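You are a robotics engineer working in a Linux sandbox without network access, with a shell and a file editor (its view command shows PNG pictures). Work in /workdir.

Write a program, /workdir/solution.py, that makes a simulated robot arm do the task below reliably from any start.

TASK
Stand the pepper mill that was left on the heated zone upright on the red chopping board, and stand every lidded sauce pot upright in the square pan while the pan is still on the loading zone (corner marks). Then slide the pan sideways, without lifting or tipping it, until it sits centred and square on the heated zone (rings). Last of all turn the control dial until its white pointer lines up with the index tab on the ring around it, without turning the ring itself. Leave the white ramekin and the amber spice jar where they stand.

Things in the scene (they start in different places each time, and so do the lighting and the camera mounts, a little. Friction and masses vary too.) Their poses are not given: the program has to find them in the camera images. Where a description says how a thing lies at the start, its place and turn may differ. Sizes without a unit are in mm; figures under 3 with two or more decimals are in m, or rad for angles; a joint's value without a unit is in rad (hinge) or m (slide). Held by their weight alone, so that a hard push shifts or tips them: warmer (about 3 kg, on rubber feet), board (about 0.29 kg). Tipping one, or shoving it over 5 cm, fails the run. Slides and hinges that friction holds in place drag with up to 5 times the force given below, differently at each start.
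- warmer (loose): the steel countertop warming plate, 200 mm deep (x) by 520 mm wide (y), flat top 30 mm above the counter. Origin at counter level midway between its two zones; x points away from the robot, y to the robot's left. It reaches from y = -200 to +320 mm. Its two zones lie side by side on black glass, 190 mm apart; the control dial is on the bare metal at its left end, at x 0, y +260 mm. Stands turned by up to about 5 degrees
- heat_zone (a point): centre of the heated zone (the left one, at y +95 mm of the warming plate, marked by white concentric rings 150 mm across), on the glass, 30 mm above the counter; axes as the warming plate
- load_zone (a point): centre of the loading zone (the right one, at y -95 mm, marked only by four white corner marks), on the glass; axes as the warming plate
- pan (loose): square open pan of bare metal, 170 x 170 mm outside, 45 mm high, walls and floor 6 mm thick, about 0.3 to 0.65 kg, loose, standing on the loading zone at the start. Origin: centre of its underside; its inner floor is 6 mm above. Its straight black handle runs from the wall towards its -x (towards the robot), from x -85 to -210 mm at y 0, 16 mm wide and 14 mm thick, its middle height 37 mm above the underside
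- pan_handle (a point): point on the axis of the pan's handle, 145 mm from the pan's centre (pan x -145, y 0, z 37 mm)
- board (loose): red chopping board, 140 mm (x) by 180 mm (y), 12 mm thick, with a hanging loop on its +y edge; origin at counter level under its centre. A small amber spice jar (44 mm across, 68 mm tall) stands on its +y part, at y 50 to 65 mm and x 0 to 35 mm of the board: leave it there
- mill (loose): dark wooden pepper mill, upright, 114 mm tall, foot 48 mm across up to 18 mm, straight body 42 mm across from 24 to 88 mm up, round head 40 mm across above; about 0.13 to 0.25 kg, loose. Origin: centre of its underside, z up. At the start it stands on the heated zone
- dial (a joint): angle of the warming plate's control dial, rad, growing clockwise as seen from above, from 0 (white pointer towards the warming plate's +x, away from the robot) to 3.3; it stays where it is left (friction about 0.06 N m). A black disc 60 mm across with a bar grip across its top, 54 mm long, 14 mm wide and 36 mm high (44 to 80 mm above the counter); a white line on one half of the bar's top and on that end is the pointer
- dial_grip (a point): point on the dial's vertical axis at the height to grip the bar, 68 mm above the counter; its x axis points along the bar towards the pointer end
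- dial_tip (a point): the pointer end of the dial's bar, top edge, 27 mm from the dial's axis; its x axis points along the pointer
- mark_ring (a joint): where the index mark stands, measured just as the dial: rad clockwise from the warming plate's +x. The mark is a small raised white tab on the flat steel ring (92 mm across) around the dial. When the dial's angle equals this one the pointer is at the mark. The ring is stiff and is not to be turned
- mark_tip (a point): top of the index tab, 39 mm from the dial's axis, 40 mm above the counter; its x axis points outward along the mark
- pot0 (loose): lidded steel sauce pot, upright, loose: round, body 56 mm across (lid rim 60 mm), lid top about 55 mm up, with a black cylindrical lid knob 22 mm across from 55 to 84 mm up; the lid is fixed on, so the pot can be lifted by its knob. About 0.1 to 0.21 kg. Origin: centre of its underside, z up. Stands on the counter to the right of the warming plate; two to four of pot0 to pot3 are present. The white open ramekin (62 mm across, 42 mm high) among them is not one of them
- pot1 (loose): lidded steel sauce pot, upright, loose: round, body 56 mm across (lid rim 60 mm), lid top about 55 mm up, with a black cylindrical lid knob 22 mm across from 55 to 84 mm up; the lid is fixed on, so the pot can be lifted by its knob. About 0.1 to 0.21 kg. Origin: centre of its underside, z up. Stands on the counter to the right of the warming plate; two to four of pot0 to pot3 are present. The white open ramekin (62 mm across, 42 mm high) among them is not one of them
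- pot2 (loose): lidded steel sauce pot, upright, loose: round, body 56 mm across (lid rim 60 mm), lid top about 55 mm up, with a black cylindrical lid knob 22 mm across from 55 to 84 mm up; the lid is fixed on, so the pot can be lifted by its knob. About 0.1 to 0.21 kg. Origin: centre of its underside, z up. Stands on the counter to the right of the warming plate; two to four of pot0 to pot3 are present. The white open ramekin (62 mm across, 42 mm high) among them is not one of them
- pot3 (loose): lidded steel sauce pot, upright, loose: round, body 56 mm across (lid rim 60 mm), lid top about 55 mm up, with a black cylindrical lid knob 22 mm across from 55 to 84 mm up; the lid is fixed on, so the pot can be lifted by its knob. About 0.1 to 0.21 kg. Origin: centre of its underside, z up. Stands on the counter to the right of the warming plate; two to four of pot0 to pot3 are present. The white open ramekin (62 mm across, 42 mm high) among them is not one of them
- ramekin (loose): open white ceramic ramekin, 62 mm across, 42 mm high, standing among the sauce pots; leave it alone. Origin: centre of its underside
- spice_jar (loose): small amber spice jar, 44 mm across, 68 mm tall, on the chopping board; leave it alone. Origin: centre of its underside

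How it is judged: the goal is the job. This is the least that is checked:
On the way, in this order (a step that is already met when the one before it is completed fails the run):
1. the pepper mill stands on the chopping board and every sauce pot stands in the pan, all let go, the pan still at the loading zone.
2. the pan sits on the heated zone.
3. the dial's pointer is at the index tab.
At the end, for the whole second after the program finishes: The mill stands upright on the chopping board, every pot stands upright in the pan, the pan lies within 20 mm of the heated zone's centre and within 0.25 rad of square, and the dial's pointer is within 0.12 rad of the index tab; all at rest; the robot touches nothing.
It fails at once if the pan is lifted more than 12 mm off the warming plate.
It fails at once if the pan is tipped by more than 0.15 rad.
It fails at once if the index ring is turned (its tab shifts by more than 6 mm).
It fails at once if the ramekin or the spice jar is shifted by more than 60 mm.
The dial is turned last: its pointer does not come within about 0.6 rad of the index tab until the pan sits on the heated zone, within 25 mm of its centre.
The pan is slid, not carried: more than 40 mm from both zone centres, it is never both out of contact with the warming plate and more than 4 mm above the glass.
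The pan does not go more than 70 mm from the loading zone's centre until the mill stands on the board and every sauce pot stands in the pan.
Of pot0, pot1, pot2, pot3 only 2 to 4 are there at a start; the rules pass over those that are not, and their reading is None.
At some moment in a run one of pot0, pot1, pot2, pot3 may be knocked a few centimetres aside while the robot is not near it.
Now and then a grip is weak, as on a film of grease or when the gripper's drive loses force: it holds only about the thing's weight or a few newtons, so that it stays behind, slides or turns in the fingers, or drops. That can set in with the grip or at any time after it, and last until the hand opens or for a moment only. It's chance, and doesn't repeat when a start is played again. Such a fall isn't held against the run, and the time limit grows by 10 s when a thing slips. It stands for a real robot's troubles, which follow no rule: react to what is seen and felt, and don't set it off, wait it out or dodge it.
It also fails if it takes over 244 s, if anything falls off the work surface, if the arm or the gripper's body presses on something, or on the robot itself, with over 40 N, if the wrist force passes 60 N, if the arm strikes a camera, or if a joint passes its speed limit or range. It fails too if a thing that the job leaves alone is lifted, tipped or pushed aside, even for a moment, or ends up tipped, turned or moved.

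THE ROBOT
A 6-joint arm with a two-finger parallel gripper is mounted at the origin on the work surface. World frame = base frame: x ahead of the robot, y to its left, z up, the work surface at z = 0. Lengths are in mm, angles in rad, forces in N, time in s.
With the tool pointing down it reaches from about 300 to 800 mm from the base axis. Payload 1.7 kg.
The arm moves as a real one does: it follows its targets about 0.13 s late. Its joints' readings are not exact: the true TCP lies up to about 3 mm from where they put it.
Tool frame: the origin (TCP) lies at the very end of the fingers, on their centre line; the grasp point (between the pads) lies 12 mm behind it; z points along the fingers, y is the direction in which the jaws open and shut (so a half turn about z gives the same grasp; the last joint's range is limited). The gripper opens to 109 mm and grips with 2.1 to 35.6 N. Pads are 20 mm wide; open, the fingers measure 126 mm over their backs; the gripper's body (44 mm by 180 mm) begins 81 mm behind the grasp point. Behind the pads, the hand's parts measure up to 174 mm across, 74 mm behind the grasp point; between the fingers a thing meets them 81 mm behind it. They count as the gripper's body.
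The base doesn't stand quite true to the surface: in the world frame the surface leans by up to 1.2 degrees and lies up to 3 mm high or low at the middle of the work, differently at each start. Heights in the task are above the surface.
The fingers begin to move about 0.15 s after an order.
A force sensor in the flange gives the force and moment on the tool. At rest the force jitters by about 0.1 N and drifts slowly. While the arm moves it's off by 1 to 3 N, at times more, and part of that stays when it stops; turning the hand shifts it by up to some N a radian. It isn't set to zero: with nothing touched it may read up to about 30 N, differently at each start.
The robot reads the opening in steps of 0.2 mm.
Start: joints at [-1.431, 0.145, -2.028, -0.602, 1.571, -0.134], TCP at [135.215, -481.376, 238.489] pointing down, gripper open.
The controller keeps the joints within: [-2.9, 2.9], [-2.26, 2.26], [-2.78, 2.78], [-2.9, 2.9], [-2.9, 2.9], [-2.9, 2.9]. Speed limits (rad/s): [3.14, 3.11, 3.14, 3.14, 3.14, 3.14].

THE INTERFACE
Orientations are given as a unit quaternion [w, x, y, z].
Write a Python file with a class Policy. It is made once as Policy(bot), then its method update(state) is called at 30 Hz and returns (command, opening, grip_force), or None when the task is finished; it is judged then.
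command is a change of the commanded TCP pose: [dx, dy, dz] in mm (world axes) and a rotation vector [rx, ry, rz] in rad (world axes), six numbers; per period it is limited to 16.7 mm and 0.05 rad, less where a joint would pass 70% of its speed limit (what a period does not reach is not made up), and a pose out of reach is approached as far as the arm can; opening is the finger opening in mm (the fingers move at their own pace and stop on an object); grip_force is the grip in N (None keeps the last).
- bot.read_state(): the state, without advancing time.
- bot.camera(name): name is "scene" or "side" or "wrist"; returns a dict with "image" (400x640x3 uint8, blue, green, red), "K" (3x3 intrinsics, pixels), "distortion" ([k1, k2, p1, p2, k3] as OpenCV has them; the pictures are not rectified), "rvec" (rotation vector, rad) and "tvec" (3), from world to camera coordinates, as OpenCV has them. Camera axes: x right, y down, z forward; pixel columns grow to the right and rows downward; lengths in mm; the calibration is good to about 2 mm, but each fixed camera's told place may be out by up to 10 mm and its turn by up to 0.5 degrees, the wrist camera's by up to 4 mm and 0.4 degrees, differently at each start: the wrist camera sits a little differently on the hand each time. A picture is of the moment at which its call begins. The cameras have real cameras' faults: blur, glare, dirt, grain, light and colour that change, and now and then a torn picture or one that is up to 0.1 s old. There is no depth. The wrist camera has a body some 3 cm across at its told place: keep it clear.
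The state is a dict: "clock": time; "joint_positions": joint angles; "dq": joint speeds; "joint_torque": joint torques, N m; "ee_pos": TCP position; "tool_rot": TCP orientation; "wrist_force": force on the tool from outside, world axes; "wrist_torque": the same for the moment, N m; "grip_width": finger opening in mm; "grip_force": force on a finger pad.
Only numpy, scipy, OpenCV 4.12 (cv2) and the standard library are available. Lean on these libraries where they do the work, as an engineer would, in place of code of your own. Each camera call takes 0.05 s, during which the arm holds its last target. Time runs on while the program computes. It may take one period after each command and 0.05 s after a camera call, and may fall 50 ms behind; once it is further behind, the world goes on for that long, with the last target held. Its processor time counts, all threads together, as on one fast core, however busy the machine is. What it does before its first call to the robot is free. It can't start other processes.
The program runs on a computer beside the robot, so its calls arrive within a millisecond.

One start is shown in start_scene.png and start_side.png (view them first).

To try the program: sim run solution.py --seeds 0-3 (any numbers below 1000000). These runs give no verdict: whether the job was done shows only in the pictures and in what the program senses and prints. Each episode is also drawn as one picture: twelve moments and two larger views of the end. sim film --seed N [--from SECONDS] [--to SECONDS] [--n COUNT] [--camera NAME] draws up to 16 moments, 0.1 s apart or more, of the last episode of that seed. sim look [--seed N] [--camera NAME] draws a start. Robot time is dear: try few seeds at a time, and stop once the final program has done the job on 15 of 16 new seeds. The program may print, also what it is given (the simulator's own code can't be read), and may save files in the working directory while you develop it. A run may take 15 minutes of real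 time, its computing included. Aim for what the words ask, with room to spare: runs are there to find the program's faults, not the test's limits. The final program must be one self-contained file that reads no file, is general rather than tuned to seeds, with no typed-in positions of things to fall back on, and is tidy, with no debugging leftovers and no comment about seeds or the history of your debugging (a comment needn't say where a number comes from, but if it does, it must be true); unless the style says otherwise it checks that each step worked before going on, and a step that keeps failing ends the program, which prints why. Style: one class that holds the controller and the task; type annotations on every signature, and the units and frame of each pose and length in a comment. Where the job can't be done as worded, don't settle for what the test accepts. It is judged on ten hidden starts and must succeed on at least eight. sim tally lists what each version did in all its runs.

View /workdir/start_scene.png

View /workdir/start_side.png

```bash
cd /workdir; ls -la; sim --help; sim run --help; sim look --help; sim film --help; nproc; python3 -V; python3 -c "import cv2,scipy,numpy;print(cv2.__version__,scipy.__version__,numpy.__version__)"
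```

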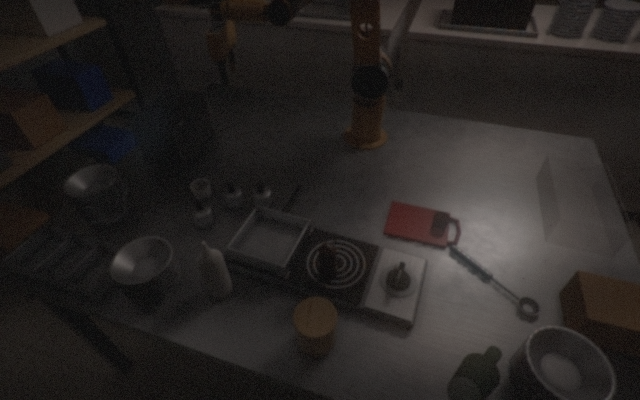

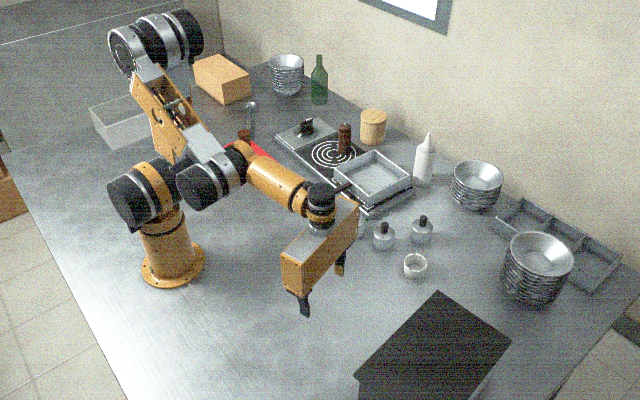

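```text
total 936
drwxr-xr-x  3 agent agent   4096 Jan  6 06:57 .
drwxr-xr-x 23 root  root    4096 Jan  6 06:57 ..
drwxr-xr-x  2 agent agent   4096 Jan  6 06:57 pics
-rw-r--r--  1 agent agent 367972 Jan  1  1970 start_scene.png
-rw-r--r--  1 agent agent 574946 Jan  1  1970 start_side.png
usage: sim [-h] {run,look,film,tally} ...

positional arguments:
  {run,look,film,tally}

options:
  -h, --help            show this help message and exit
usage: sim run [-h] [--seeds SEEDS] [--film] program

positional arguments:
  program

options:
  -h, --help     show this help message and exit
  --seeds SEEDS
  --film
usage: sim look [-h] [--seed SEED] [--camera CAMERA]

options:
  -h, --help       show this help message and exit
  --seed SEED
  --camera CAMERA
usage: sim film [-h] [--seed SEED] [--from START] [--to STOP] [--n N]
                [--camera CAMERA]

options:
  -h, --help       show this help message and exit
  --seed SEED
  --from START
  --to STOP
  --n N
  --camera CAMERA
4
Python 3.13.15
4.12.0 1.16.1 2.3.5
```

```bash
cd /workdir; for s in 1 2 3; do sim look --seed $s; done; sim look --seed 1 --camera wrist; ls pics; sim tally
cat > probe.py <<'E'
import numpy as np, cv2
np.set_printoptions(precision=3,suppress=True,linewidth=200)
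class Policy:
    def __init__(s,bot):
        s.bot=bot
        print(bot.read_state())
        for n in ('scene','side','wrist'):
            c=bot.camera(n); R=cv2.Rodrigues(np.array(c['rvec'],float))[0]
            print(n,c.keys(),c['K'],c['distortion'],R,-R.T@np.array(c['tvec']).ravel())
    def update(s,st): return None
E
sim run probe.py --seeds 1
```

```text
picture: /workdir/pics/look_1.png
picture: /workdir/pics/look_2.png
picture: /workdir/pics/look_3.png
picture: /workdir/pics/look_4.png
look_1.png
look_2.png
look_3.png
look_4.png
no runs yet
seed 1: ran (1.45 s)
  peaks (forces smoothed over 0.04 s; joint_speed as a share of its limit): {'wrist_N': 0.06, 'joint_speed': 0.0}
  printed:
    {'clock': 0.0, 'joint_positions': array([-1.431,  0.146, -2.029, -0.602,  1.571, -0.134]), 'dq': array([-0.001,  0.   , -0.002,  0.001,  0.003,  0.002]), 'joint_torque': array([  0.3  , -24.358,  12.969,  -3.176,   0.023,   0.01 ]), 'ee_pos': array([ 135.146, -480.921,  237.661]), 'tool_rot': array([-0.001,  0.797, -0.604, -0.001]), 'wrist_force': array([ 1.213, -8.347, -3.706]), 'wrist_torque': array([0.03 , 0.   , 0.026]), 'grip_force': 0.0, 'grip_width': 108.70400000000001}
    scene dict_keys(['image', 'K', 'distortion', 'rvec', 'tvec']) [[358.167   0.    320.333]
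     [  0.    358.    199.833]
     [  0.      0.      1.   ]] [-0.028  0.018  0.     0.     0.   ] [[-0.297  0.955  0.012]
     [ 0.664  0.216 -0.716]
     [-0.687 -0.205 -0.698]] [1175.247  201.316  769.891]
    side dict_keys(['image', 'K', 'distortion', 'rvec', 'tvec']) [[489.59   0.   316.41]
     [  0.   489.59 177.19]
     [  0.     0.     1.  ]] [0. 0. 0. 0. 0.] [[ 0.761 -0.648 -0.034]
     [-0.441 -0.479 -0.759]
     [ 0.475  0.593 -0.65 ]] [-226.394 -909.243 1043.087]
    wrist dict_keys(['image', 'K', 'distortion', 'rvec', 'tvec']) [[278.111   0.    319.5  ]
     [  0.    282.056 199.5  ]
     [  0.      0.      1.   ]] [-0.043 -0.001  0.     0.     0.   ] [[-0.963 -0.27   0.001]
     [-0.262  0.934  0.244]
     [-0.067  0.235 -0.97 ]] [ 155.789 -544.163  398.647]
1 run
```

View /workdir/pics/look_1.png

View /workdir/pics/look_2.png

View /workdir/pics/look_3.png

View /workdir/pics/look_4.png

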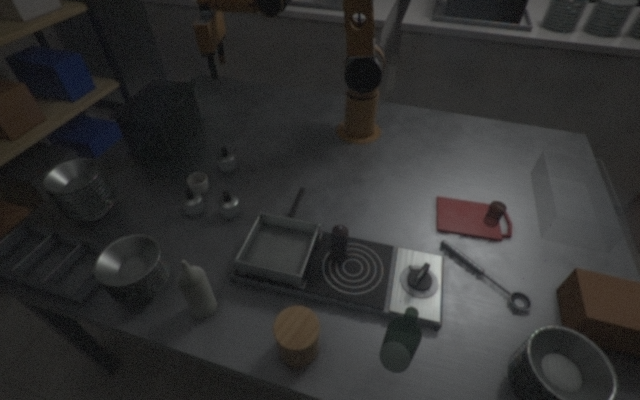

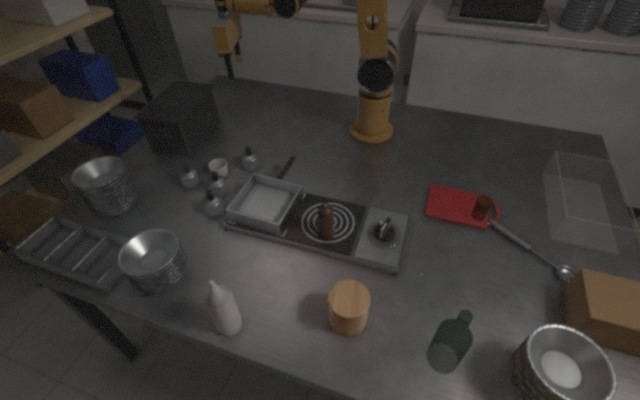

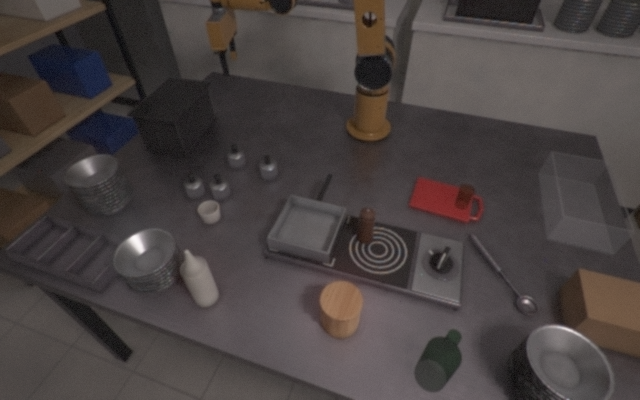

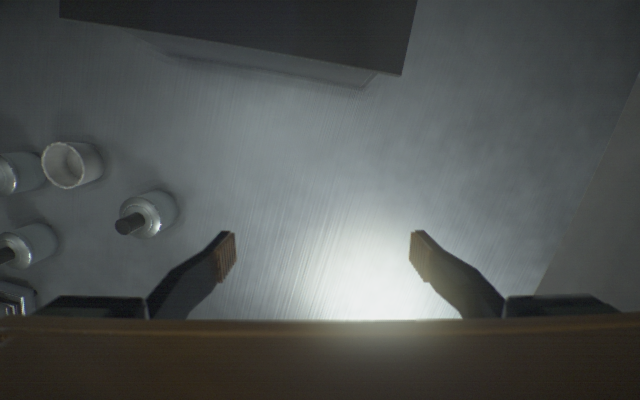

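```bash
cd /workdir; mkdir -p data; cat > probe.py <<'E'
import numpy as np, cv2, pickle, glob, os
from scipy.spatial.transform import Rotation as Rot
np.set_printoptions(precision=2,suppress=True,linewidth=200)
def down(yaw): return Rot.from_euler('z',yaw)*Rot.from_euler('x',np.pi)
class Policy:
    def __init__(s,bot):
        s.bot=bot; s.st=bot.read_state(); s.g=s.run(); s.shots=[]
        s.p=np.array(s.st['ee_pos']); s.R=Rot.from_quat(s.st['tool_rot'],scalar_first=True); s.op=109
    def move(s,p,yaw,v=350):
        p=np.array(p,float); d=p-s.p; r=(down(yaw)*s.R.inv()).as_rotvec()
        n=int(30*max(1.5*np.linalg.norm(d)/v,1.5*np.linalg.norm(r)/1.2,0.4))
        u=np.linspace(0,1,n+1); u=3*u*u-2*u**3
        for k in np.diff(u): yield np.r_[d*k,r*k]
        s.p=p; s.R=down(yaw)
        for i in range(12): yield np.zeros(6)
        print(round(s.st['clock'],1),p,s.st['ee_pos']-p,(Rot.from_quat(s.st['tool_rot'],scalar_first=True)*s.R.inv()).as_rotvec()*1000,s.st['joint_positions'],s.st['wrist_force'])
    def shot(s,n='wrist'):
        c=s.bot.camera(n); c['name']=n; c['st']=s.st; s.shots.append(c)
    def run(s):
        s.shot('scene'); s.shot('side'); s.shot()
        for p,y in [((330,-330,300),-0.7),((480,-250,300),0),((520,0,300),0),((480,250,300),0)]:
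            yield from s.move(p,y); s.shot()
        s.shot('scene'); s.shot('side')
        for p,y in [((400,300,200),0),((520,230,200),0),((520,70,200),0),((520,-100,200),0),((450,-280,200),0)]:
            yield from s.move(p,y); s.shot()
        s.op=0
        for i in range(40):
            yield np.zeros(6)
            if i%4==0: print(s.st['grip_width'],s.st['grip_force'],end='; ')
        s.shot()
        pickle.dump(s.shots,open('data/a%d.pkl'%len(glob.glob('data/a*.pkl')),'wb'))
    def update(s,st):
        s.st=st
        c=next(s.g,None)
        return None if c is None else (c,s.op,20)
E
time sim run probe.py --seeds 1; ls data pics
```

```text
seed 1: ran (14.35 s)
  peaks (forces smoothed over 0.04 s; joint_speed as a share of its limit): {'wrist_N': 1.63, 'joint_speed': 0.31}
  printed:
    1.6 [ 330. -330.  300.] [-0.38 -0.34  1.53] [-3.02 -2.24 -0.68] [-0.93 -0.04 -1.98 -0.38  1.57 -0.23] [ 3.51 -4.63 -3.57]
    2.9 [ 480. -250.  300.] [-0.03 -0.44  0.66] [-0.35 -1.67  0.03] [-0.6   0.17 -1.76 -0.36  1.57 -0.6 ] [ 2.85 -0.17 -3.78]
    4.5 [520.   0. 300.] [-0.48 -0.31  0.66] [ 0.58 -0.73  0.15] [-0.13  0.11 -1.83 -0.37  1.57 -0.13] [ 2.92 -0.45 -3.94]
    6.0 [480. 250. 300.] [ 0.29 -0.58  1.27] [ 0.41 -3.5  -0.42] [ 0.36  0.17 -1.76 -0.36  1.57  0.36] [ 3.19 -0.39 -3.48]
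    7.1 [400. 300. 200.] [ 0.79 -0.51  1.11] [-0.42 -1.69 -0.76] [ 0.51  0.22 -2.1  -0.75  1.57  0.51] [ 3.93 -0.34 -3.36]
    8.1 [520. 230. 200.] [-0.55  0.13  0.5 ] [-0.54 -2.27  0.93] [ 0.3   0.38 -1.87 -0.68  1.57  0.3 ] [ 3.37 -0.22 -3.4 ]
    9.2 [520.  70. 200.] [ 0.07 -0.62  0.41] [-0.63 -0.38 -0.2 ] [ 0.01  0.28 -2.02 -0.73  1.57  0.01] [ 3.77  0.02 -3.66]
    10.4 [ 520. -100.  200.] [0.05 0.11 1.37] [-0.77 -3.77  1.02] [-0.32  0.29 -2.   -0.72  1.57 -0.32] [ 3.76 -0.15 -3.51]
    11.6 [ 450. -280.  200.] [ 0.04 -0.23  0.85] [-0.17 -2.09  0.27] [-0.68  0.29 -2.   -0.72  1.57 -0.68] [ 3.76  0.13 -3.76]
    108.70400000000001 0.0; 108.188 0.0; 91.848 0.0; 71.036 0.0; 50.224000000000004 0.0; 29.240000000000002 0.0; 8.256 0.0; 0.516 0.0; 0.516 0.0; 0.516 0.0; 
seed 1 drawn, picture: /workdir/pics/film_2_1.png
1 run
data:
a0.pkl

pics:
film_2_1.png
look_1.png
look_2.png
look_3.png
look_4.png

real	0m9.297s
user	0m0.019s
sys	0m0.004s
```

```bash
cd /workdir; cat > mont.py <<'E'
import sys,pickle,cv2,numpy as np
def mont(ims,cols,fn):
    ims=list(ims)
    while len(ims)%cols: ims.append(np.zeros_like(ims[0]))
    cv2.imwrite(fn,np.vstack([np.hstack(ims[i:i+cols]) for i in range(0,len(ims),cols)]))
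if __name__=='__main__':
    S=pickle.load(open(sys.argv[1],'rb'))
    idx=eval(sys.argv[2])
    mont([S[i]['image'] for i in idx],3,'m.png')
E
python3 mont.py data/a0.pkl "range(3,15)"
```

View /workdir/m.png

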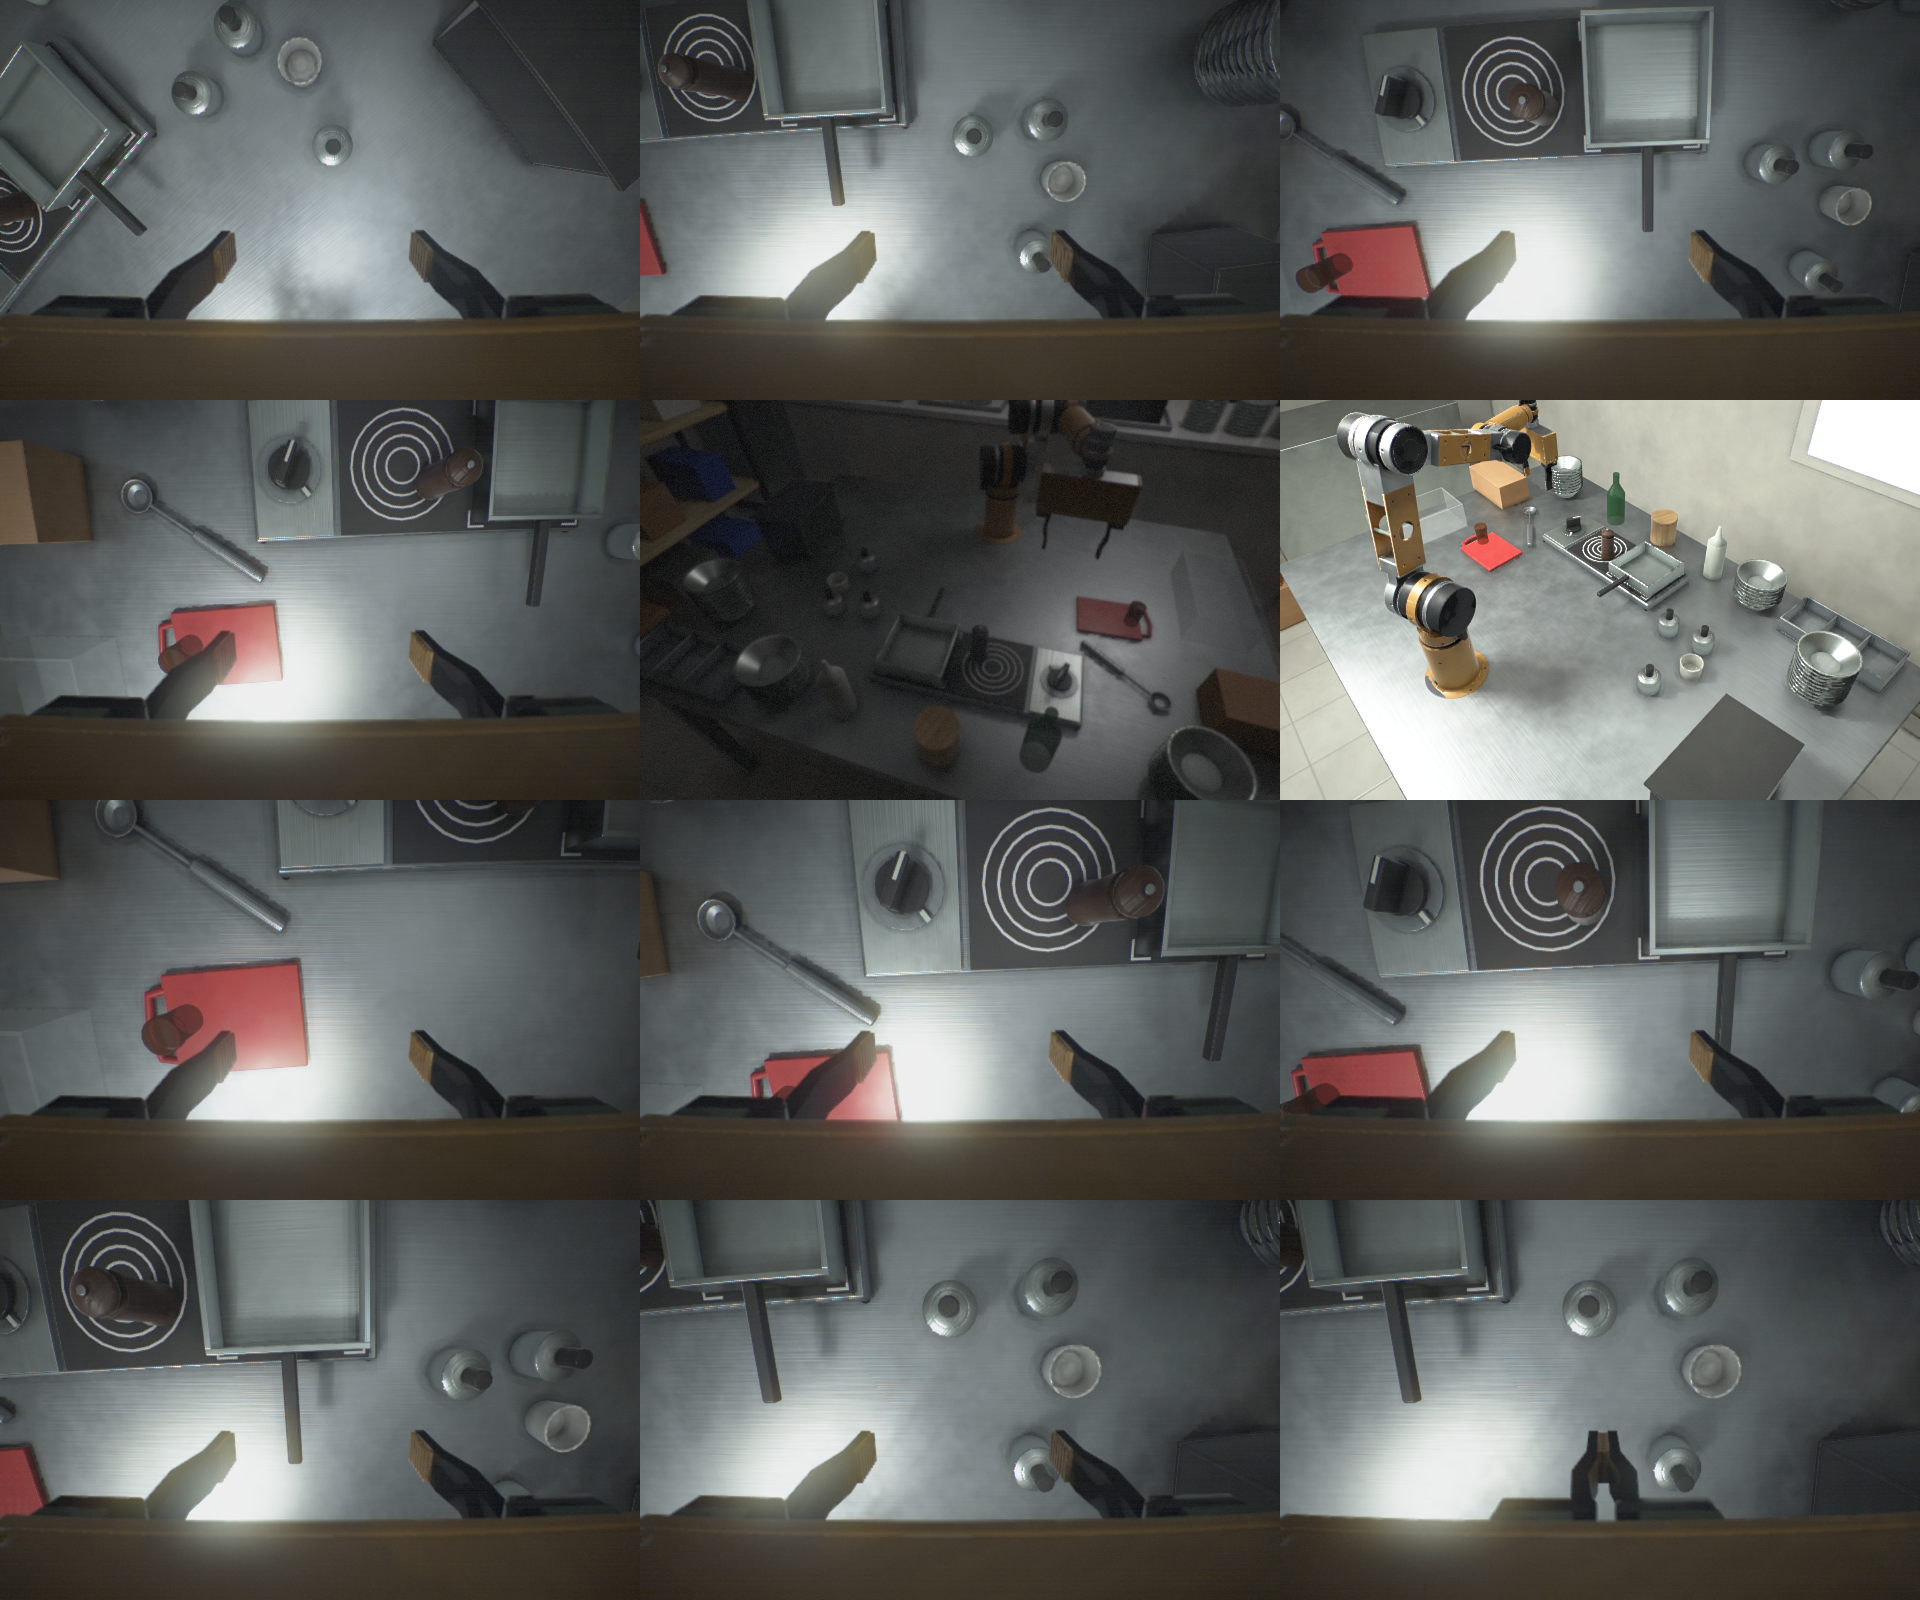

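```bash
cd /workdir; python3 - <<'E'
import re
s=open('probe.py').read()
a=s.index("        s.shot('scene'); s.shot('side'); s.shot()"); b=s.index("        pickle.dump")
s=s[:a]+"""        s.shot('scene'); s.shot('side'); s.op=0
        for p,y in [((380,-330,260),0),((470,-230,260),0),((540,-80,240),0),((540,90,240),0),((520,250,180),0),((370,280,260),0)]:
            yield from s.move(p,y); s.shot()
"""+s[b:]
s=s.replace("        print(round","        0 and print(round")
open('probe.py','w').write(s)
E
for k in 2 3 4 5 6; do sim run probe.py --seeds $k | head -1; done
cat > m2.py <<'E'
import pickle,cv2
from mont import mont
ims=[]
for k in range(1,6):
    S=pickle.load(open(f'data/a{k}.pkl','rb')); ims+=[S[i]['image'] for i in (2,5,6)]
mont(ims,3,'m.png')
E
python3 m2.py
```

View /workdir/m.png

```text
seed 2: ran (9.13 s)
seed 3: ran (9.13 s)
seed 4: ran (9.13 s)
seed 5: ran (9.13 s)
seed 6: ran (9.13 s)
```

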